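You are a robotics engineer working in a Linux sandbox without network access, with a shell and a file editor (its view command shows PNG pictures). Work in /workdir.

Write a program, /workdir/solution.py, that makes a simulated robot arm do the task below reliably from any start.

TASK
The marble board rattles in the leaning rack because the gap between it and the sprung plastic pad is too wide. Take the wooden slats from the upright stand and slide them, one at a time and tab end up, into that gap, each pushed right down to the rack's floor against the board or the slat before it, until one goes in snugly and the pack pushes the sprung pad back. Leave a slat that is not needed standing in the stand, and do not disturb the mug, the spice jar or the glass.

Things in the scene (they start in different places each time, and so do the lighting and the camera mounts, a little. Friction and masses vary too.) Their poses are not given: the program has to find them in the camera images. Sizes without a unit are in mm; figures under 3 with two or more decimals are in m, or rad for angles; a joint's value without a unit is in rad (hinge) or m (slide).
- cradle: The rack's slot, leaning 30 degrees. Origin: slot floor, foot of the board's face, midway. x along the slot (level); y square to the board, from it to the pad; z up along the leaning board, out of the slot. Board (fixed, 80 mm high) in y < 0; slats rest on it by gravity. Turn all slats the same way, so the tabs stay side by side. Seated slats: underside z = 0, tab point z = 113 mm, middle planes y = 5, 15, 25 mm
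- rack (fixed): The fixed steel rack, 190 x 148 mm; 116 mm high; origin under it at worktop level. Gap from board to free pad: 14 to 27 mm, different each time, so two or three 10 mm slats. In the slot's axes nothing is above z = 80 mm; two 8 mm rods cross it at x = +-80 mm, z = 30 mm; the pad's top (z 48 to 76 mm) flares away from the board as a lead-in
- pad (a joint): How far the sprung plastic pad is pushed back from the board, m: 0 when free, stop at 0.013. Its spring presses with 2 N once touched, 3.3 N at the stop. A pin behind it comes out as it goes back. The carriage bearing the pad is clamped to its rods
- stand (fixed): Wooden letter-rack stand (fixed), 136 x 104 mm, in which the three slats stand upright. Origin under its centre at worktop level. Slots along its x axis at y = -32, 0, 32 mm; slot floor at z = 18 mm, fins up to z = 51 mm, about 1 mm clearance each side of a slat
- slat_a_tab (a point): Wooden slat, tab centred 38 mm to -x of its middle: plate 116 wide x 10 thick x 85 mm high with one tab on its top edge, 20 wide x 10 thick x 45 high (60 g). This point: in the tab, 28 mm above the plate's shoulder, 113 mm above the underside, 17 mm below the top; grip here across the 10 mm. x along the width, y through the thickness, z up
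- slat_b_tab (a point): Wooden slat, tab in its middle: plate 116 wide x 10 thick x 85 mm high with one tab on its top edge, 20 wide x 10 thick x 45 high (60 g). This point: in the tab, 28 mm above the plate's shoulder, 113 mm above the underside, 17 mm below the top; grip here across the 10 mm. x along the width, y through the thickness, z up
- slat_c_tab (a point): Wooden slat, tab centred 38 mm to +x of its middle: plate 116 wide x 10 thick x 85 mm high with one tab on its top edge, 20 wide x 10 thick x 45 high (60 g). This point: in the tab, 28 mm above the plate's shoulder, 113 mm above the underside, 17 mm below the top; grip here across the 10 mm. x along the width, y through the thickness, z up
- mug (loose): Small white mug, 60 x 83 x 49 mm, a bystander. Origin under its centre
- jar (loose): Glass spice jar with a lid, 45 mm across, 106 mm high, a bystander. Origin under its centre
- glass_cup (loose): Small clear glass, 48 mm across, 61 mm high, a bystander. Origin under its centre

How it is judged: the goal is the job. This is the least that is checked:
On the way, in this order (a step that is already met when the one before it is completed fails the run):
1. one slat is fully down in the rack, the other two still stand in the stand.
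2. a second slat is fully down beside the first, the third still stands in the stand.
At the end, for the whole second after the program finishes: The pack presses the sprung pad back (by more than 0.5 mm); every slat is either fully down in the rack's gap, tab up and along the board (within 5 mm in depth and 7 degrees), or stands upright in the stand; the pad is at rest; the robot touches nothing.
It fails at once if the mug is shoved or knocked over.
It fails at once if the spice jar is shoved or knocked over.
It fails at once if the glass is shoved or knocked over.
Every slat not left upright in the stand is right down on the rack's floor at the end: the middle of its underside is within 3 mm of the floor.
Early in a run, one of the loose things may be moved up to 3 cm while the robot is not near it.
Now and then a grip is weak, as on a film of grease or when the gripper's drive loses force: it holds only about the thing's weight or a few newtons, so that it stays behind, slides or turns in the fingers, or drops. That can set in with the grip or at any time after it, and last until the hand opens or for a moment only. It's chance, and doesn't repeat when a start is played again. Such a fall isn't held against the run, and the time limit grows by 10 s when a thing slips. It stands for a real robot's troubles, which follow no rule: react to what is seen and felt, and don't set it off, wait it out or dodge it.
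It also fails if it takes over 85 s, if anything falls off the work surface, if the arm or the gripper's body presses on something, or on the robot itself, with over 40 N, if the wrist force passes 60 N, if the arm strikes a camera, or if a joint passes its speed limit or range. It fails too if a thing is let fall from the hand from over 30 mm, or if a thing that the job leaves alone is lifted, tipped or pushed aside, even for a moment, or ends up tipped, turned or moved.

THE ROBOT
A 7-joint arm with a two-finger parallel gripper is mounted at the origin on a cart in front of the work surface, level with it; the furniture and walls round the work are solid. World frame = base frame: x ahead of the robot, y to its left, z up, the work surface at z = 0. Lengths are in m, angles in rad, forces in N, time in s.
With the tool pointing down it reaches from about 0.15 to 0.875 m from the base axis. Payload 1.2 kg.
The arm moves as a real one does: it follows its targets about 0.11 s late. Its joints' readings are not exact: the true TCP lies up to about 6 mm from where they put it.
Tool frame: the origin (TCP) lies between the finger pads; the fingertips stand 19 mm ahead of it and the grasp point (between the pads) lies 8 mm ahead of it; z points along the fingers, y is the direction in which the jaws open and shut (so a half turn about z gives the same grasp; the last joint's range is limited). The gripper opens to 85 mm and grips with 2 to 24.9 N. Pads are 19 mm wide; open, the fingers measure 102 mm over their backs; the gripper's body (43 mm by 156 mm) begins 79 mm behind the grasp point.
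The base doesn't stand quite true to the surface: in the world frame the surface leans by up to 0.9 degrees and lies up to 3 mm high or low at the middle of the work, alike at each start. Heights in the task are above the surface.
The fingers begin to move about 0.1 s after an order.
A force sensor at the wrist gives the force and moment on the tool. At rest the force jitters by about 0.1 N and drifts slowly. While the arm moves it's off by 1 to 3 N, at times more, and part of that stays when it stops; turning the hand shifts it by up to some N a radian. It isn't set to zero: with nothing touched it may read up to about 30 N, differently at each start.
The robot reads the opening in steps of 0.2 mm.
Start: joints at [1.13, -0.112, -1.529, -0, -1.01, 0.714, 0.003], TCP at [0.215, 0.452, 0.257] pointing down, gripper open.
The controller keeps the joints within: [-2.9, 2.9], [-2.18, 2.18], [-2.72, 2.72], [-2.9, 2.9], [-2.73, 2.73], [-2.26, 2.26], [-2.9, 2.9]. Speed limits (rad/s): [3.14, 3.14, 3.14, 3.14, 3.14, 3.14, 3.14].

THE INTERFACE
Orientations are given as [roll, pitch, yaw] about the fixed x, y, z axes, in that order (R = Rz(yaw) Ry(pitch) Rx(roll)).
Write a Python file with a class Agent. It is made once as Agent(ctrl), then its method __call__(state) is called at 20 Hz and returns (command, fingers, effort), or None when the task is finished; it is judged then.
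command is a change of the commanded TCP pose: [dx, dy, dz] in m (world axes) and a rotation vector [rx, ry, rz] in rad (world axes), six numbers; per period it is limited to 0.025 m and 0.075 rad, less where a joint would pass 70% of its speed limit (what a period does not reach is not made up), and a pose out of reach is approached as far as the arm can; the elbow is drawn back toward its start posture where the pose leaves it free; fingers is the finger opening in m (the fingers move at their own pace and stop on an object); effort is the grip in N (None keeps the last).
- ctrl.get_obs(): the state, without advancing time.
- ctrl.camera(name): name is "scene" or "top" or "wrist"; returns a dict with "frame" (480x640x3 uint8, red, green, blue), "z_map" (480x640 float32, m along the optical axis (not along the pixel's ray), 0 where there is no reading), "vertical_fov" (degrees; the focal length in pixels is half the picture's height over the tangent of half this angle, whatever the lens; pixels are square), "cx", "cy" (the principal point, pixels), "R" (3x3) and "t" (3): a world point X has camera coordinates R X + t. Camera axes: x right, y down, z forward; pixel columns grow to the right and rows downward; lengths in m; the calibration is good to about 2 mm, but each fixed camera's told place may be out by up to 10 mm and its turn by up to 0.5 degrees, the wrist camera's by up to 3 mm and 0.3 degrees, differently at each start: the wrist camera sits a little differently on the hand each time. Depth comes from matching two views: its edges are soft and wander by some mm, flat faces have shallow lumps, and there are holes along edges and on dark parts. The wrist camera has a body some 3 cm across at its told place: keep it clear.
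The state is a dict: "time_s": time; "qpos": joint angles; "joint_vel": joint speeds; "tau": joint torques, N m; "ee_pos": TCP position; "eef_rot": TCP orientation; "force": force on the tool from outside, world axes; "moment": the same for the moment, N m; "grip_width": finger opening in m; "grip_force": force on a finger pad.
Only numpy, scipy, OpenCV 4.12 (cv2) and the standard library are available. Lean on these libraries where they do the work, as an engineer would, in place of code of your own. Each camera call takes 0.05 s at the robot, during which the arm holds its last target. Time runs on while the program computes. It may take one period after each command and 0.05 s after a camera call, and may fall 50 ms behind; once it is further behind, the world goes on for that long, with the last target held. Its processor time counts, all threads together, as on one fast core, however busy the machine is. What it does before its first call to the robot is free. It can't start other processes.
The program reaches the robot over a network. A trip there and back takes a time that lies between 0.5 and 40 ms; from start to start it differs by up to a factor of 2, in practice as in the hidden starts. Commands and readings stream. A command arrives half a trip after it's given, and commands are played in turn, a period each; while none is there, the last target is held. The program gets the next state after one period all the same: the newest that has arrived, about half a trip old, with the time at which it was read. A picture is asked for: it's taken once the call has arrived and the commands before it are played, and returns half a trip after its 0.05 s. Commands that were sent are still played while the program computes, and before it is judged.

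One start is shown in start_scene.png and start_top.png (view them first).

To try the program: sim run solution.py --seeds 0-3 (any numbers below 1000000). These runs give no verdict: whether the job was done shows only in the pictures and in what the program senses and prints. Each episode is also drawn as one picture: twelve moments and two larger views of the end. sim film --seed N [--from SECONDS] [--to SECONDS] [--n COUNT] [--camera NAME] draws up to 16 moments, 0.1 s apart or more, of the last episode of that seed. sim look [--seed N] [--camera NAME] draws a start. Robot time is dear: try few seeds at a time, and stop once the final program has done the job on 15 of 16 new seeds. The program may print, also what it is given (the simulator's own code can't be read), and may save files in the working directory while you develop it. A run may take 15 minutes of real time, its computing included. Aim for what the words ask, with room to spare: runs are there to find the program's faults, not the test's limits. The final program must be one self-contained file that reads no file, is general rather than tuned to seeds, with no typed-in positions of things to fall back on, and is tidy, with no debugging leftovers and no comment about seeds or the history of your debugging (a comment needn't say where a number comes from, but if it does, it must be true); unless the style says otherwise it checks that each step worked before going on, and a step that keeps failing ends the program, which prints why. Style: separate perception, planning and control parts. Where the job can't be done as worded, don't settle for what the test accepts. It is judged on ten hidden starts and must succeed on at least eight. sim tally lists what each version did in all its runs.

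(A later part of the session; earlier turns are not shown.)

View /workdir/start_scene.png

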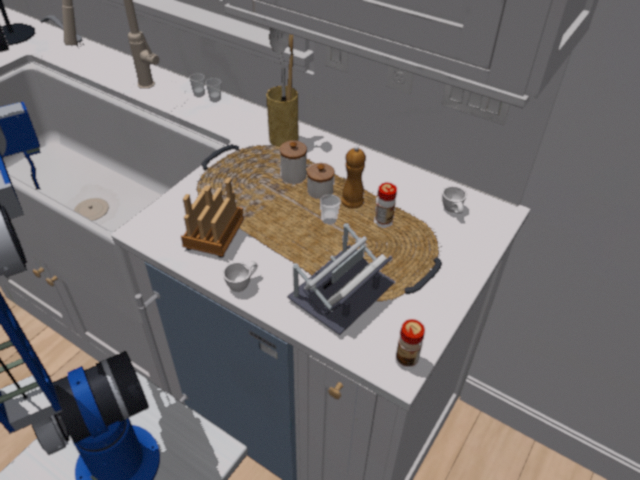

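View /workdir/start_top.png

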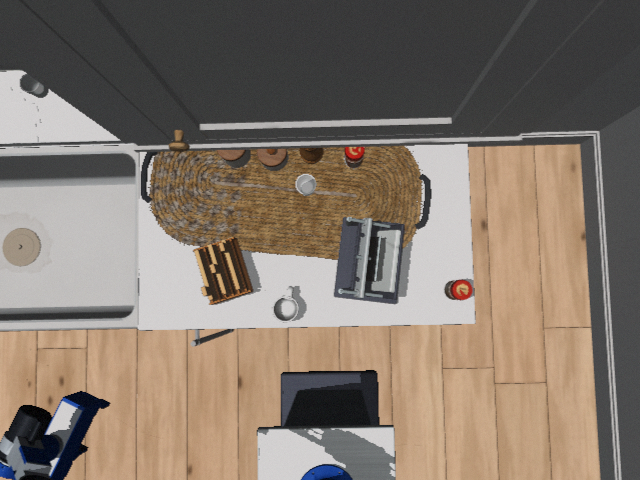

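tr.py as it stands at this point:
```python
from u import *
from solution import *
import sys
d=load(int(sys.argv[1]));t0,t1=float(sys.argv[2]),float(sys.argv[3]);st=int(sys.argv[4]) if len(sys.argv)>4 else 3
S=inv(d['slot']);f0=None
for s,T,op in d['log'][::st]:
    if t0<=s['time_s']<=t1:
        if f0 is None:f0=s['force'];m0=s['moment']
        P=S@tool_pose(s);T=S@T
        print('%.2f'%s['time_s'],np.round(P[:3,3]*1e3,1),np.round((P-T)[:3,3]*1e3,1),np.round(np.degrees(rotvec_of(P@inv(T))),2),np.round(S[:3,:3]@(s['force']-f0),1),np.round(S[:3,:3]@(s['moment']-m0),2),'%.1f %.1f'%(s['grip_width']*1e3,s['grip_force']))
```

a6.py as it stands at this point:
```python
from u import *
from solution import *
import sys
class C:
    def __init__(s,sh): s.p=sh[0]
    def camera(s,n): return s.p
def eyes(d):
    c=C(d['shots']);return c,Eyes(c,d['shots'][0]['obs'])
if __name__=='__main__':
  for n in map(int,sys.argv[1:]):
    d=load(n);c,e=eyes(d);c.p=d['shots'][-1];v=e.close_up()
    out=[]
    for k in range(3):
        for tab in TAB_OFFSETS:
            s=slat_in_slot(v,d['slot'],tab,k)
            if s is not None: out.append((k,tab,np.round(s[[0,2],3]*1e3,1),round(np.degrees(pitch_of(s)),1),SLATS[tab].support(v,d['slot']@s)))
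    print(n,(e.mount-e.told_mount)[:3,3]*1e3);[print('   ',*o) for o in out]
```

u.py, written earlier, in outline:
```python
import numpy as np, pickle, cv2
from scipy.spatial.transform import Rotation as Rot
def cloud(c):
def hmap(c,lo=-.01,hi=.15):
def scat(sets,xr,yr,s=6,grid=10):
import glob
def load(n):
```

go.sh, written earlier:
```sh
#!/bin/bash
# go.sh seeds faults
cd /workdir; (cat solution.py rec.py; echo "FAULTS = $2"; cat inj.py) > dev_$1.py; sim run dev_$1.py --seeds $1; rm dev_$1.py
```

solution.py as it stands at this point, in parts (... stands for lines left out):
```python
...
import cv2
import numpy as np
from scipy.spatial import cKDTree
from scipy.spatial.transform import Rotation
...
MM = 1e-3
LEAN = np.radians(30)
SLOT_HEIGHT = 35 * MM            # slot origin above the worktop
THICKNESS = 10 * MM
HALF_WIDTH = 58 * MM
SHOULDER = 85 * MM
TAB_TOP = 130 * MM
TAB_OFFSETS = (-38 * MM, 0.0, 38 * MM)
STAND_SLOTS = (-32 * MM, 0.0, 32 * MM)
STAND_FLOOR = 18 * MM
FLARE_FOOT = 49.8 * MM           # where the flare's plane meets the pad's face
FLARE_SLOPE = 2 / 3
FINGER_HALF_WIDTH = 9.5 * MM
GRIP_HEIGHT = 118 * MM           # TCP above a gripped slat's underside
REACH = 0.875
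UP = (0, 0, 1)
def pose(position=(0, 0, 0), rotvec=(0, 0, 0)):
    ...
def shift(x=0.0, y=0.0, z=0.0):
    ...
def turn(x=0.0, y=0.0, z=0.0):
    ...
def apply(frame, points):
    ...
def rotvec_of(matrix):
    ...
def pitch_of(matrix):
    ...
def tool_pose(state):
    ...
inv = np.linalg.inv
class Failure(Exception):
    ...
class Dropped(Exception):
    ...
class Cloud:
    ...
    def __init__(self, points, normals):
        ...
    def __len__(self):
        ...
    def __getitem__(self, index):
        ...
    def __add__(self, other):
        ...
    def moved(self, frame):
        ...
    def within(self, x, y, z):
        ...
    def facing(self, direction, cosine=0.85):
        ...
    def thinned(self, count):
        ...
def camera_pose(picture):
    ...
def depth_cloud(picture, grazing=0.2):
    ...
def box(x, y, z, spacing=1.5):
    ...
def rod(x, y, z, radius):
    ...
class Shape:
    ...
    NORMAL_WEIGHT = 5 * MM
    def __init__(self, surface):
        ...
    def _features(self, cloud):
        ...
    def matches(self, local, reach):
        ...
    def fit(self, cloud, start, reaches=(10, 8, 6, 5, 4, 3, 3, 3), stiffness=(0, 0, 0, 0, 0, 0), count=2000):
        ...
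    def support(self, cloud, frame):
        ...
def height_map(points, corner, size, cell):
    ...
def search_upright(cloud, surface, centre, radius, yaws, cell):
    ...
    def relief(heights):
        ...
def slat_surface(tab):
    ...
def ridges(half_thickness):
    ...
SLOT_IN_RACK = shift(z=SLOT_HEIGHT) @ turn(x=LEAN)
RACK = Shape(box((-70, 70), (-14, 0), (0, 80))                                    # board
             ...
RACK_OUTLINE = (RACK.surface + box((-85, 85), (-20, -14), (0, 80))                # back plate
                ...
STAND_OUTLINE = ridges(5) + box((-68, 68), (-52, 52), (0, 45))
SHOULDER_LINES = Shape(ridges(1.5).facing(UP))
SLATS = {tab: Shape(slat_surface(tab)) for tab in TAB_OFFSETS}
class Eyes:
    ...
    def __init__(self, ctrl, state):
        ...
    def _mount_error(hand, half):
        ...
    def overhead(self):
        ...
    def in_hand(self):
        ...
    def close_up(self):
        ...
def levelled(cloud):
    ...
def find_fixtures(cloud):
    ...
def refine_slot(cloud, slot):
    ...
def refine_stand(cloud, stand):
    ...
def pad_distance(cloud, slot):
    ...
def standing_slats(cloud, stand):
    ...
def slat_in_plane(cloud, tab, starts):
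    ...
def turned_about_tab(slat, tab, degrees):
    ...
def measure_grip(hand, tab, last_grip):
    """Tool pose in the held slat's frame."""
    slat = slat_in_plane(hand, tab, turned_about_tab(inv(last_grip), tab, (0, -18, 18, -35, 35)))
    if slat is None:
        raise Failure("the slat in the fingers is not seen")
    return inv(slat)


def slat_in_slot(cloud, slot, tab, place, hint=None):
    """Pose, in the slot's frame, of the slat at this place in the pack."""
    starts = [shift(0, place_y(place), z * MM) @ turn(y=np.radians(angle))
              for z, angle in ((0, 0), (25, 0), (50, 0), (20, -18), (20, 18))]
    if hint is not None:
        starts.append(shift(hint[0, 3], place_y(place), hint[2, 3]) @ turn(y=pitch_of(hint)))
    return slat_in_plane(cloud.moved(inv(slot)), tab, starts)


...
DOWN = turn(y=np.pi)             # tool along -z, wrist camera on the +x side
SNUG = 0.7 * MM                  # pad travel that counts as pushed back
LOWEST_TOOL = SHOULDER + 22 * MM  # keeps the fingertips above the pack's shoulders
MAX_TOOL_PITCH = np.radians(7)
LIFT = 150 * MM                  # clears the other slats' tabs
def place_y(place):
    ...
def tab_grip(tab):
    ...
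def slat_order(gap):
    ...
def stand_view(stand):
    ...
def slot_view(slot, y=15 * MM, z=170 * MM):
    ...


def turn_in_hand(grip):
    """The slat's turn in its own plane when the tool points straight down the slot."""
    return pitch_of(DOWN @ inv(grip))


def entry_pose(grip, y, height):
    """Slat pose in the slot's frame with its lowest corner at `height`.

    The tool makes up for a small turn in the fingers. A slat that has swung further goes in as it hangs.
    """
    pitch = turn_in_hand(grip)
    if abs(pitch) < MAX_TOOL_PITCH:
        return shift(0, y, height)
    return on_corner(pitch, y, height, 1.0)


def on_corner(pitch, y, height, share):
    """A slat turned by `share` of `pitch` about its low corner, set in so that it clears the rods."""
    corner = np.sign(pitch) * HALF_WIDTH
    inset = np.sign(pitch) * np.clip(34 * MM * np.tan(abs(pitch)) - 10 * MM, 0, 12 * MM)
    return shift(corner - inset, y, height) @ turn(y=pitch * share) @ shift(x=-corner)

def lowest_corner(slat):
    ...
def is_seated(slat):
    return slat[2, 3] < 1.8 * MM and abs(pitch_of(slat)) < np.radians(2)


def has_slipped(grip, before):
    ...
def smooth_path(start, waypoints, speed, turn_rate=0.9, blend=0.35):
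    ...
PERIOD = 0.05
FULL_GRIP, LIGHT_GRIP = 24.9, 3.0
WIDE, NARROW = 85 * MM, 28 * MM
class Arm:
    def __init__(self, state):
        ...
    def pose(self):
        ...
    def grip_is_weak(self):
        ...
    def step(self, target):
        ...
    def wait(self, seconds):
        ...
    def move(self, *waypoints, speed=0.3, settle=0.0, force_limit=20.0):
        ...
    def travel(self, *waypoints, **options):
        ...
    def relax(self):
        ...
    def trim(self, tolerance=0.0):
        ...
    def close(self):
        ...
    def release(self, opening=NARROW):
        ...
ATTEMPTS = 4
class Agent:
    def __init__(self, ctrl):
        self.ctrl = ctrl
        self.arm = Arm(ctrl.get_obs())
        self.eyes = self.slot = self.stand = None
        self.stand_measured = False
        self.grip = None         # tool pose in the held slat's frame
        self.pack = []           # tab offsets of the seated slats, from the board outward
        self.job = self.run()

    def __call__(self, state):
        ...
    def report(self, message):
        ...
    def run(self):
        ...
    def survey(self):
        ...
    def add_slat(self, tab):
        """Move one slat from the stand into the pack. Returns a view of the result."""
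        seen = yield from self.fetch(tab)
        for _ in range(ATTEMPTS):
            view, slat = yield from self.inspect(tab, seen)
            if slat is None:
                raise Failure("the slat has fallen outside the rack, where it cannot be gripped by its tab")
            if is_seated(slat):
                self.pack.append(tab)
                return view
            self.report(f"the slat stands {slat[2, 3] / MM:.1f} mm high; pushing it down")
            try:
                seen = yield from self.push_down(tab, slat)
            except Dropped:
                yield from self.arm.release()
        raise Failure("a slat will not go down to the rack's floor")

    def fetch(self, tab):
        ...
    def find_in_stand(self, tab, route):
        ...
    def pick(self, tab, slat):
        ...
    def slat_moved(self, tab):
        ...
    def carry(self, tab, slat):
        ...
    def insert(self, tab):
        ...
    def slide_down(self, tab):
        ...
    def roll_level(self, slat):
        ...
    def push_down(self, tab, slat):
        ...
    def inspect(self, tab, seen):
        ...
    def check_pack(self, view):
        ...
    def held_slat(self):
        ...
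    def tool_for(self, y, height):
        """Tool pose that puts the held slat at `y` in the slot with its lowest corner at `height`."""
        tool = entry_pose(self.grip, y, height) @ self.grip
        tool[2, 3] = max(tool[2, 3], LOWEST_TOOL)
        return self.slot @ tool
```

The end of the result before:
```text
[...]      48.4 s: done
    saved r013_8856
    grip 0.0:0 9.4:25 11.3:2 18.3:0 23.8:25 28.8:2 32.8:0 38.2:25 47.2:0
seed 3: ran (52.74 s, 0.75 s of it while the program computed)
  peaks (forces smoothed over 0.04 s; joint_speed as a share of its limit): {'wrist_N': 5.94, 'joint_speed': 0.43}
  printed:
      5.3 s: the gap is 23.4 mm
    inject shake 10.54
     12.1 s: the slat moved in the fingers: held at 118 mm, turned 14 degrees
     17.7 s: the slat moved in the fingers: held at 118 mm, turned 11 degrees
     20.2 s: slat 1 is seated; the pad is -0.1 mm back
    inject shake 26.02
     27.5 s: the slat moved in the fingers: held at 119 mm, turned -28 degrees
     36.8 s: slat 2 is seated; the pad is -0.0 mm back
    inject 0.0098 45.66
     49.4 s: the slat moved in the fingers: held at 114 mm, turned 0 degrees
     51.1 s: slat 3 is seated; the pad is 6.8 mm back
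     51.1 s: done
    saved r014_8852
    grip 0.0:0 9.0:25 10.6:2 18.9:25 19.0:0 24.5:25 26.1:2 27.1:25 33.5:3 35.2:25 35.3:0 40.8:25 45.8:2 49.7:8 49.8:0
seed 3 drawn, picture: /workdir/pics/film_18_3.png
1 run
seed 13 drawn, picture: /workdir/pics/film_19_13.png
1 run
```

```bash
cd /workdir; sim film --seed 3 --from 27.3 --to 36.5 --n 12 --camera scene; python3 tr.py 14 27.3 36 4; python3 a6.py 14; python3 -c "
from u import *
d=load(14);sheet([s for s in d['shots'] if 27<s['obs']['time_s']<37 or s['obs']['time_s']>50],4,scale=.7)"
```

View /workdir/m.png

```text
picture: /workdir/pics/part_1_3.png
27.43 [ 36.6  52.7 242.7] [-1.4  2.7 -0.3] [-1.13 -0.14 -0.37] [0. 0. 0.] [0. 0. 0.] 9.8 24.9
27.68 [ 37.6  50.9 244. ] [5.9 4.4 0.7] [-0.23 -0.    0.15] [-0.   0.3  0.5] [ 0.04 -0.   -0.01] 9.8 24.9
27.88 [ 29.4  46.4 242.5] [17.6 11.  -1.7] [-0.03  0.16  0.42] [ 0.2  0.7 -0.6] [ 0.02 -0.01 -0.01] 9.8 24.9
28.07 [  7.3  32.6 244. ] [16.   8.6 -1.1] [-0.    0.06  0.09] [ 0.9 -0.3  0.3] [ 0.03  0.   -0.01] 9.8 24.9
28.27 [-13.9  19.4 246.7] [4.5 0.8 1.1] [ 0.   -0.14 -0.31] [-0.   0.3  0.2] [ 0.05  0.02 -0.01] 9.8 24.9
28.52 [-19.3  17.1 246.4] [-0.7 -1.3  2.2] [ 0.   -0.12 -0.17] [0.4 1.  0.2] [ 0.06  0.01 -0.01] 9.8 24.9
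28.73 [-18.8  17.7 242.6] [-0.5 -0.1  6.9] [-0.   -0.05 -0.07] [0.1 1.  0.5] [ 0.05  0.01 -0.  ] 9.8 24.9
28.93 [-18.4  17.8 232.7] [-0.2  1.2  6.8] [0.03 0.05 0.  ] [-0.3  0.2  0.2] [ 0.05 -0.   -0.01] 9.8 24.9
29.12 [-17.7  17.1 223. ] [0.4 1.7 2.5] [0.03 0.11 0.1 ] [-0.1  0.6  0.8] [ 0.04  0.01 -0.  ] 9.8 24.9
29.32 [-17.   17.6 219. ] [ 1.2  2.3 -1.4] [0.04 0.19 0.26] [-0.1  1.   1.2] [ 0.06  0.02 -0.01] 9.8 24.9
29.58 [-18.   15.3 220.2] [0.2 0.  2.2] [-0.02 -0.01  0.01] [0.4 1.  0.5] [ 0.06 -0.01 -0.01] 9.8 24.9
29.78 [-18.9  14.7 216.6] [-0.7 -0.6  6.2] [ 0.04 -0.04 -0.11] [0.2 1.3 0.1] [ 0.19  0.01 -0.01] 9.8 24.9
29.98 [-18.2  15.  208.2] [ 0.  -0.3  5.7] [-0.01 -0.01 -0.03] [-0.1  0.5  1.2] [ 0.06  0.01 -0.01] 9.8 24.9
30.18 [-17.6  16.2 199.9] [0.5 0.9 2.3] [0.01 0.08 0.11] [0.1 0.7 0.7] [ 0.08 -0.01 -0.01] 9.8 24.9
30.43 [-17.9  15.6 197. ] [0.3 0.3 0.1] [-0.01  0.04  0.05] [0.6 0.2 0.5] [ 0.04 -0.   -0.  ] 9.8 24.9
30.63 [-18.1  15.4 195.6] [-0.   0.1  5.7] [-0.01 -0.   -0.  ] [0.5 0.6 1.4] [ 0.12 -0.   -0.02] 9.8 24.9
30.83 [-18.4  15.  187.4] [-0.4 -0.3  7. ] [ 0.03 -0.01 -0.05] [-0.1  1.9  1.8] [0.16 0.01 0.  ] 9.8 24.9
31.03 [-18.   15.5 178.5] [0.  0.2 1.2] [0.02 0.05 0.  ] [0.3 1.3 0.9] [ 0.06  0.01 -0.01] 9.8 24.9
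31.28 [-17.9  15.5 177.1] [0.1 0.2 1.2] [-0.    0.02  0.01] [0.2 0.9 0.7] [ 0.1   0.01 -0.01] 9.8 24.9
31.48 [-17.9  15.3 174. ] [ 0.1 -0.   6.7] [-0.02 -0.02 -0.  ] [0.2 1.3 0.2] [ 0.11 -0.   -0.02] 9.8 24.9
31.68 [-18.1  15.2 164.5] [ 0.1 -0.1  5.1] [-0.    0.02 -0.  ] [0.4 1.2 0.3] [ 0.07  0.   -0.01] 9.8 24.9
31.88 [-18.2  15.3 158.5] [-0.1 -0.   0.2] [ 0.01  0.05 -0.01] [-0.   0.6  0.3] [ 0.06  0.01 -0.01] 9.8 24.9
32.14 [-18.1  15.3 158.1] [ 0.  -0.   1.3] [-0.02  0.01 -0.  ] [0.2 0.8 0.9] [ 0.1  -0.   -0.01] 9.8 24.9
32.34 [-18.2  15.3 156. ] [-0.  -0.   2.1] [-0.01  0.02 -0.  ] [0.  0.6 0.7] [ 0.09  0.01 -0.01] 9.8 24.9
32.54 [-18.3  15.3 152.9] [-0.1 -0.   2. ] [-0.    0.03 -0.  ] [-0.5  0.5  0.5] [ 0.1  0.  -0. ] 9.8 24.9
32.74 [-18.4  15.1 151.7] [-0.1 -0.2  3.1] [ 0.03 -0.12 -0.01] [0.4 2.3 4.2] [0.42 0.05 0.04] 9.8 24.9
32.94 [-18.5  15.  151.6] [-0.3 -0.3  3.2] [ 0.04 -0.2  -0.04] [0.4 2.7 7.4] [0.56 0.1  0.06] 9.8 24.9
33.14 [-18.6  15.  151.7] [-0.1  0.   0.1] [-0.   -0.04  0.  ] [0.2 2.9 5.1] [0.53 0.11 0.05] 9.8 24.9
33.39 [-18.6  15.  151.7] [-0. -0. -0.] [ 0.   -0.01 -0.  ] [0.4 3.1 5.4] [0.53 0.12 0.06] 9.8 24.9
33.59 [-18.3  14.6 151.6] [-3.1 -0.4  0.9] [-0.06 -0.08 -0.04] [0.5 1.9 3. ] [ 0.36 -0.04  0.01] 10.0 3.0
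33.79 [-13.2  14.6 150.1] [-9.  -0.4  2.5] [-0.07 -0.09 -0.1 ] [0.7 1.7 3.7] [ 0.31 -0.05  0.02] 10.0 3.0
33.99 [ -2.1  14.9 145.7] [-9.1 -0.1  2.3] [ 0.03  0.07 -0.05] [0.5 1.1 2.7] [ 0.25 -0.01  0.02] 10.0 3.0
34.19 [  9.1  15.1 140.7] [-8.7  0.1  2.4] [ 0.07  0.16 -0.04] [0.8 0.7 2. ] [0.18 0.05 0.01] 10.0 3.0
34.39 [ 19.9  15.2 135.6] [-8.2  0.2  3.3] [ 0.06  0.17 -0.02] [-0.8  0.4  1.4] [0.11 0.07 0.  ] 10.0 3.0
34.59 [ 30.5  15.1 130.1] [-7.5  0.2  4.5] [ 0.04  0.08 -0.01] [-0.1  1.1  1. ] [0.14 0.07 0.  ] 10.0 3.0
34.79 [ 40.4  15.2 123.4] [-4.7  0.2  3.3] [0.01 0.04 0.01] [-0.1  0.9  0.9] [ 0.12  0.06 -0.  ] 10.0 3.0
34.99 [ 46.2  16.3 118.9] [ 0.4  1.3 -0.6] [-0.04  0.09  0.16] [0.2 0.3 1.5] [0.   0.04 0.  ] 10.0 3.0
35.19 [ 46.3  15.5 119.1] [ 0.4  0.6 -0.4] [-0.01  0.03  0.06] [-0.3  0.3  0.5] [ 0.04 -0.02 -0.  ] 9.8 24.9
35.39 [ 45.8  14.8 119.7] [-0.  -0.2  0.2] [ 0.02 -0.03 -0.06] [-0.1  1.6  1.5] [ 0.15  0.01 -0.01] 23.6 0.0
35.59 [ 45.6  14.1 120. ] [-0.3 -0.9 -3.8] [ 0.01 -0.07 -0.12] [0.1 1.  1.3] [ 0.13  0.01 -0.01] 28.0 0.0
35.79 [ 46.8  17.2 127.9] [  2.2   2.3 -20.5] [0.08 0.14 0.21] [1.4 0.4 1.4] [ 0.13  0.   -0.01] 28.0 0.0
35.99 [ 42.3  15.4 151. ] [ 17.5   0.4 -10.8] [0.07 0.02 0.07] [1.  2.1 2.6] [ 0.14 -0.03 -0.  ] 28.0 0.0
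14 [1.437  1.1479 0.    ]
    0 -0.038 [ 7.6 -0.1] 0.0 1430
    0 0.0 [-29.2  -0.6] -0.5 1155
    0 0.038 [ 5.9 -0.1] 0.0 1053
    1 -0.038 [ 5.9 -0.2] 0.0 1292
    1 0.0 [ 5.9 -0.2] 0.0 1282
    1 0.038 [ 9.2 -0.2] 0.2 1553
    2 -0.038 [6. 0.] -0.1 835
    2 0.0 [0.6 0. ] -0.2 1168
    2 0.038 [6. 0.] -0.1 844
```

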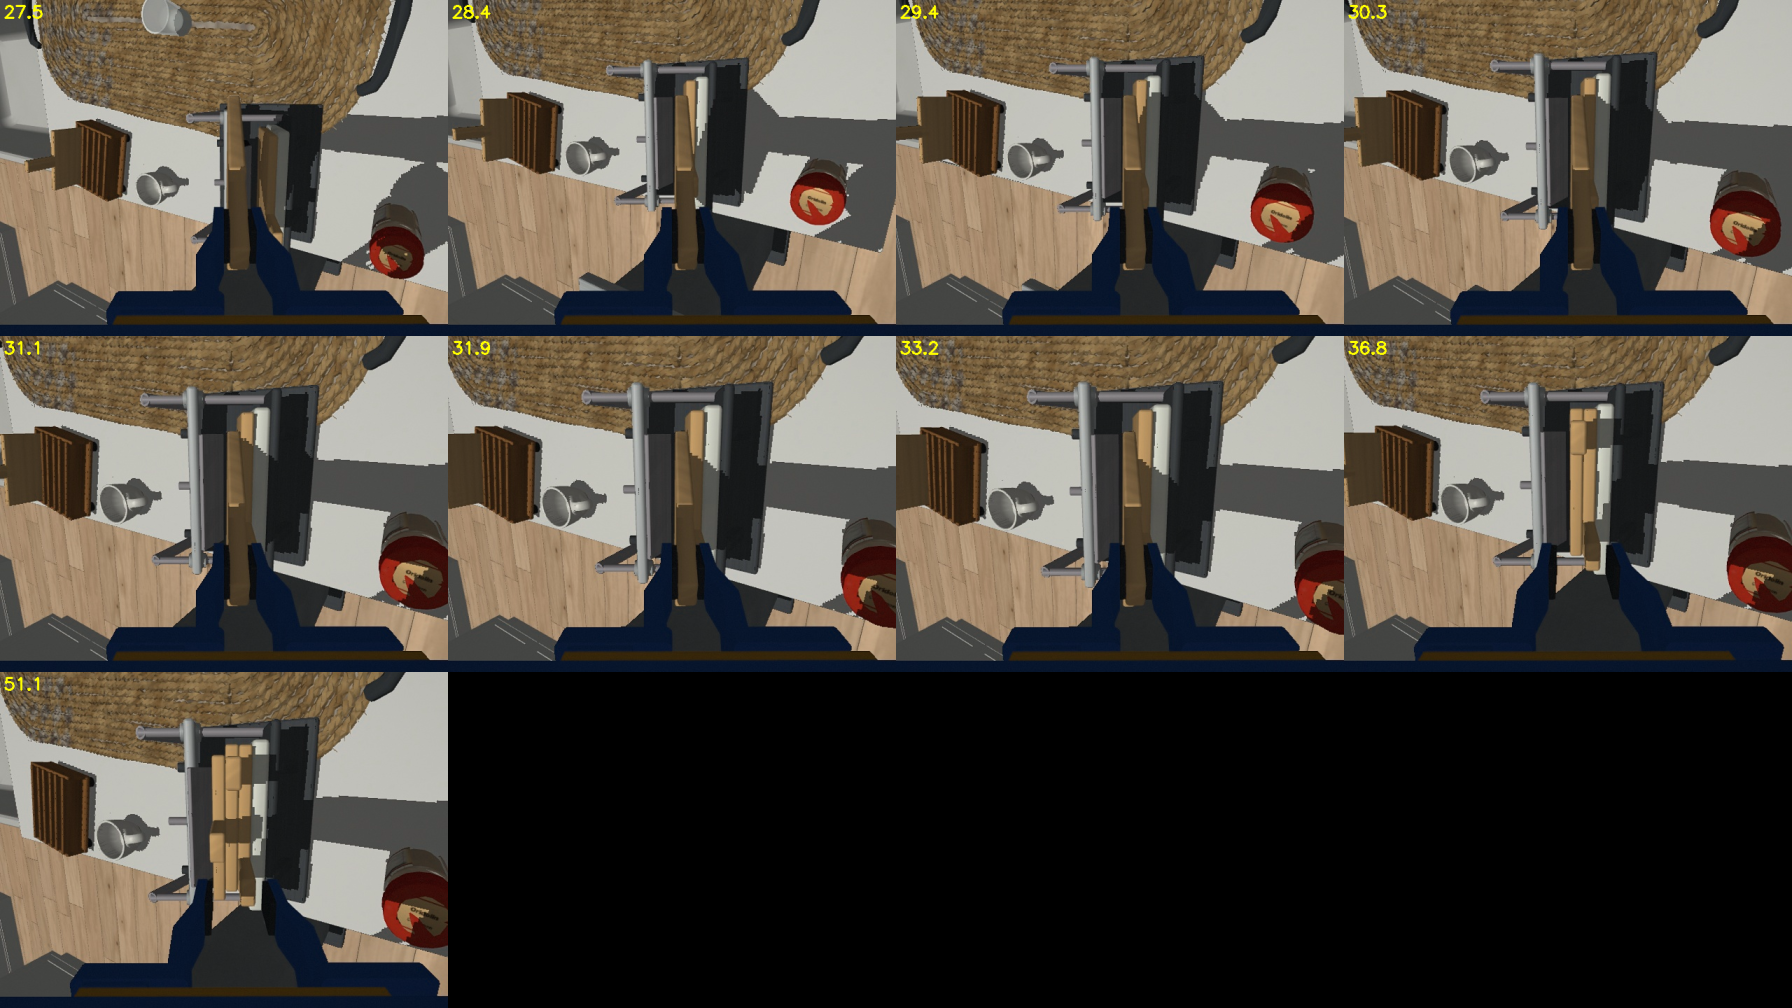

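```bash
cd /workdir; python3 - <<'E'
s=open('solution.py').read()
def rep(a,b):
    global s
    assert s.count(a)==1,(a,s.count(a))
    s=s.replace(a,b)
rep('''    if slat is None:
        raise Failure("the slat in the fingers is not seen")
    return inv(slat)
''','''    return last_grip if slat is None else inv(slat)
''')
rep('''"""Tool pose in the held slat's frame."""''','''"""Tool pose in the held slat's frame; the last one known if the slat is not seen."""''')
rep('''    return slat_in_plane(cloud.moved(inv(slot)), tab, starts)
''','''    local = cloud.moved(inv(slot))
    slat = slat_in_plane(local, tab, starts)
    if slat is None:
        return None
    top = local.moved(inv(slat)).within((tab / MM - 8, tab / MM + 8), (-18, 18), (124, 136)).facing(UP)
    if len(top) < 15:
        return None
    lean = -np.arctan2(np.median(top.points[:, 1]), TAB_TOP - SHOULDER)
    return slat @ shift(z=SHOULDER) @ turn(x=lean) @ shift(z=-SHOULDER)
''')
rep('''"""Pose, in the slot's frame, of the slat at this place in the pack."""''','''"""Pose, in the slot's frame, of the slat at this place in the pack; None if it is not there."""''')
rep('''    return slat[2, 3] < 1.8 * MM and abs(pitch_of(slat)) < np.radians(2)''','''    lean, pitch, _ = np.degrees(np.abs(rotvec_of(slat)))
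    return slat[2, 3] < 1.8 * MM and pitch < 2 and lean < 3.5''')
rep('def entry_pose(grip, y, height):','def entry_pose(grip, x, y, height):')
rep('''        return shift(0, y, height)
    return on_corner(pitch, y, height, 1.0)


def on_corner(pitch, y, height, share):
    """A slat turned by `share` of `pitch` about its low corner, set in so that it clears the rods."""
    corner = np.sign(pitch) * HALF_WIDTH
    inset = np.sign(pitch) * np.clip(34 * MM * np.tan(abs(pitch)) - 10 * MM, 0, 12 * MM)
    return shift(corner - inset, y, height) @ turn(y=pitch * share) @ shift(x=-corner)
''','''        return shift(x, y, height)
    corner = np.sign(pitch) * HALF_WIDTH
    inset = np.sign(pitch) * np.clip(34 * MM * np.tan(abs(pitch)) - 10 * MM, 0, 12 * MM)  # to clear the rod
    return shift(corner - inset, y, height) @ turn(y=pitch) @ shift(x=-corner)
''')
rep("self.pack = []           # tab offsets of the seated slats, from the board outward","self.pack = {}           # tab offset: place along the slot of the seated slats, from the board outward")
rep("self.pack.append(tab)","self.pack[tab] = slat[0, 3]")
rep('''        tool = entry_pose(self.grip, y, height) @ self.grip''','''        x = np.clip(np.mean(list(self.pack.values()) or 0.0), -8 * MM, 8 * MM)  # in line with the pack
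        tool = entry_pose(self.grip, x, y, height) @ self.grip''')
open('solution.py','w').write(s)
E
python3 - <<'E'
import sys;sys.path.insert(0,'/workdir')
from a6 import *
for n in (5,6,7,8,9,10,11,13,14):
    d=load(n);c,e=eyes(d);c.p=d['shots'][-1];v=e.close_up()
    order=[-.038,.038,0.] if pad_distance(v,d['slot'])>.025 else [-.038,0.]
    print(n,[np.round(np.degrees(rotvec_of(slat_in_slot(v,d['slot'],t,k)))[0],1) for k,t in enumerate(order)],pad_distance(v,d['slot']))
E
./go.sh 14 "[('slide_down',1,0.2,0.02,8),('slide_down',2,0,0.012,999),('slide_down',3,0.9,0.012,999)]" & ./go.sh 5 "[('insert',1,0.25,0.02,6),('insert',2,0.45,0.02,6)]"; wait
```

```text
5 [np.float64(-0.6), np.float64(-0.1)] 0.019754960594392107
6 [np.float64(-0.9), np.float64(-0.9)] 0.02035056472279366
7 [np.float64(-0.9), np.float64(-1.2), np.float64(-0.5)] 0.030446014844177697
8 [np.float64(-1.3), np.float64(-0.4), np.float64(-0.3)] 0.030188175348622354
9 [np.float64(-0.8), np.float64(-0.5)] 0.019945833445019837
10 [np.float64(-0.7), np.float64(-0.4)] 0.02020092386495371
11 [np.float64(-0.8), np.float64(-0.7), np.float64(-0.5)] 0.0303005287135125
13 [np.float64(-0.8), np.float64(-0.0), np.float64(-0.3)] 0.029910659186487394
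14 [np.float64(-0.7), np.float64(-0.7), np.float64(-0.3)] 0.03017525579760534
seed 5: ran (15.77 s, 0.5 s of it while the program computed)
  peaks (forces smoothed over 0.04 s; joint_speed as a share of its limit): {'wrist_N': 2.16, 'joint_speed': 0.45}
  printed:
      5.3 s: the gap is 14.7 mm
    inject 0.02 12.57
     13.2 s: the slat slipped out of the fingers
     14.4 s: stopped: the slat has fallen outside the rack, where it cannot be gripped by its tab
    saved r015_8857
    grip 0.0:0 9.2:25 12.6:2 12.7:0 12.8:2 12.9:0
seed 5 drawn, picture: /workdir/pics/film_21_5.png
1 run
seed 14: ran (49.07 s, 0.85 s of it while the program computed)
  peaks (forces smoothed over 0.04 s; joint_speed as a share of its limit): {'wrist_N': 7.2, 'joint_speed': 0.34}
  printed:
      5.0 s: the gap is 26.9 mm
    inject 0.02 13.85
     14.6 s: the slat slipped out of the fingers
     15.7 s: slat 1 is seated; the pad is 0.1 mm back
    inject 0.012 24.77
     26.5 s: the slat moved in the fingers: held at 147 mm, turned -0 degrees
     29.4 s: slat 2 is seated; the pad is 0.0 mm back
    inject 0.012 38.93
     39.8 s: the slat moved in the fingers: held at 106 mm, turned -0 degrees
     41.5 s: the slat stands 35.6 mm high; pushing it down
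     47.5 s: slat 3 is seated; the pad is 3.3 mm back
     47.5 s: done
    saved r016_8853
    grip 0.0:0 8.8:25 13.9:2 14.0:0 19.9:25 24.9:2 25.0:0 26.4:2 28.5:1 33.3:25 39.0:2 39.1:0 43.1:25 46.2:0
seed 14 drawn, picture: /workdir/pics/film_20_14.png
1 run
```

```bash
cd /workdir; python3 tr.py 15 11.8 13.2 2; python3 tr.py 16 24.5 29 4
```

View /workdir/pics/film_21_5.png

```text
11.87 [-60.5 133.5 197.8] [ -9.5  38.  -17. ] [-3.58 -0.51 -1.49] [0. 0. 0.] [0. 0. 0.] 9.8 24.9
11.97 [-54.4 107.3 211.1] [ -9.4  37.6 -16.9] [-3.59 -0.48 -1.49] [-1.6  2.2 -1.2] [-0.01 -0.03 -0.  ] 9.8 24.9
12.07 [-48.2  81.1 224.3] [ -8.   31.7 -13.9] [-3.2  -0.43 -1.36] [-0.7  2.5 -3. ] [-0.06 -0.02 -0.02] 9.8 24.9
12.17 [-42.7  57.2 235.8] [-4.5 16.2 -6.7] [-2.19 -0.38 -1.06] [ 0.   1.4 -0.6] [-0.12 -0.05 -0.03] 9.8 24.9
12.27 [-39.8  42.4 242.6] [-1.8  2.4 -0.4] [-1.2  -0.29 -0.74] [ 0.8  1.9 -1.3] [-0.19 -0.04 -0.05] 9.8 24.9
12.42 [-38.5  39.7 244.3] [-0.5  0.5  2.2] [-0.38 -0.13 -0.23] [ 0.1  1.5 -1.7] [-0.12 -0.05 -0.06] 9.8 24.9
12.52 [-38.1  40.  243.7] [-0.4  5.   5.8] [-0.23 -0.1  -0.06] [-0.5  1.3 -2. ] [-0.11 -0.04 -0.06] 9.8 24.9
12.62 [-37.   38.7 242.1] [ 0.1 11.4 11.8] [-0.19 -0.14  0.17] [-0.3  1.8 -1.2] [-0.09 -0.02 -0.06] 10.0 2.0
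12.72 [-35.2  34.1 236.1] [ 1.4 15.1 14.2] [-0.18 -0.24  0.43] [ 0.1  2.8 -1.4] [-0.02 -0.05 -0.05] 12.9 0.0
12.82 [-34.5  26.7 226.7] [ 1.7 14.5 11.7] [-0.08 -0.14  0.58] [-0.   3.7  1.4] [ 0.1  -0.14 -0.06] 19.1 1.7
12.92 [-35.8  17.  218.3] [0.1 8.1 6.4] [-0.01  0.06  0.32] [-0.8  1.  -2.4] [-0.04 -0.05 -0.04] 19.8 0.0
13.02 [-36.3   9.8 213.6] [-0.4  1.3  2.2] [ 0.02 -0.    0.05] [-1.1  1.1 -1.3] [-0.06 -0.06 -0.05] 17.2 0.0
13.12 [-36.5   6.7 212.5] [-0.6 -1.8  1.6] [-0.01 -0.09 -0.1 ] [-0.2  1.6 -2.2] [-0.06 -0.08 -0.05] 5.9 0.0
24.67 [ 31.8  17.7 185.2] [ 1.3  2.4 -1.6] [0.05 0.19 0.23] [0. 0. 0.] [0. 0. 0.] 9.8 24.8
24.92 [ 30.9  15.8 186.5] [0.4 0.5 0.8] [-0.01  0.02  0.06] [-0.2  1.  -0.2] [ 0.  0. -0.] 10.0 2.0
25.12 [ 29.4  13.3 185.7] [-1.1 -2.   6.9] [-0.04 -0.18 -0.21] [-0.   0.9  0.2] [ 0.06  0.05 -0.02] 11.9 0.0
25.32 [ 29.7  14.1 177.4] [-0.8 -1.2  6.5] [ 0.02 -0.11 -0.14] [0.8 0.6 0.4] [ 0.1   0.03 -0.02] 12.1 0.0
25.52 [ 30.3  15.1 168.8] [-0.2 -0.2  4.2] [ 0.02 -0.03 -0.04] [-0.3  0.5 -0.6] [ 0.1   0.02 -0.02] 12.1 0.0
25.72 [ 31.1  16.4 163.3] [ 0.5  1.1 -0.4] [0.03 0.09 0.1 ] [-0.3  1.1 -0.1] [ 0.1   0.02 -0.02] 12.1 0.0
25.97 [ 32.   17.8 161.6] [1.2 2.5 2.9] [-0.    0.12  0.26] [-0.1  0.7  0.2] [ 0.09  0.03 -0.02] 12.1 0.0
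26.17 [ 30.4  14.  156.7] [-1.1 -1.3  7.8] [-0.01 -0.11 -0.13] [-0.1  1.2 -0.2] [ 0.09  0.02 -0.02] 12.1 0.0
26.37 [ 30.6  13.7 147.5] [-1.2 -1.6  3.5] [ 0.02 -0.05 -0.18] [0.  0.5 0.8] [ 0.09  0.02 -0.02] 12.1 0.0
26.62 [ 31.7  14.2 146.8] [ 0.3 -1.1  2.8] [-0.15 -0.19 -0.06] [-0.9  1.3  6.3] [ 0.16  0.24 -0.01] 12.1 2.8
26.82 [ 31.5  14.6 146.7] [ 2.7 -0.7  2.9] [-0.21 -0.24  0.01] [-1.3  0.9  7.3] [ 0.15  0.24 -0.01] 12.1 3.1
27.02 [ 30.7  14.9 146.6] [ 4.9 -0.4  2.9] [-0.34 -0.42  0.12] [-1.   0.7  6.9] [ 0.14  0.1  -0.02] 12.1 3.0
27.22 [ 30.4  14.  146.7] [ 7.4 -1.3  3.2] [-0.56 -0.77 -0.2 ] [1.6 0.9 5.9] [ 0.15 -0.28 -0.02] 12.1 2.7
27.42 [ 28.7  14.2 146.7] [ 7.  -1.1  3.3] [-0.61 -0.88 -0.24] [2.2 1.  5.8] [ 0.12 -0.33 -0.03] 12.1 2.8
27.62 [ 28.   14.2 146.7] [ 6.3 -1.1  3.3] [-0.61 -0.91 -0.23] [2.4 1.  6.1] [ 0.12 -0.34 -0.02] 12.1 2.8
27.88 [ 28.1  14.1 146.7] [ 0.1 -0.1  0. ] [-0.04 -0.03 -0.14] [0.9 1.5 5.6] [ 0.23 -0.08 -0.02] 12.1 2.8
28.07 [ 28.1  14.1 146.7] [ 0.1 -0.1  0. ] [-0.09 -0.08  0.05] [0.1 1.  6.4] [ 0.22  0.02 -0.01] 12.1 3.0
28.27 [ 28.2  14.1 146.5] [ 0.1 -0.1 -0.1] [-0.09 -0.09  0.01] [0.3 1.1 5.2] [ 0.17 -0.03 -0.02] 27.0 2.3
28.48 [ 28.   14.7 146.6] [ 2.7  0.5 -6.8] [-0.06 -0.07 -0.34] [0.7 0.7 2.6] [ 0.13 -0.12 -0.03] 28.0 1.2
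28.68 [ 22.1  18.9 150.7] [ 19.2   4.3 -13.6] [0.15 0.29 0.27] [-1.1  2.1 -1.1] [ 0.15  0.01 -0.02] 28.0 0.0
28.88 [ -2.7  15.7 166.3] [15.5  0.7 -3.3] [-0.22 -0.16  0.27] [-1.5  0.1  1.7] [ 0.1   0.03 -0.02] 28.0 0.0
```

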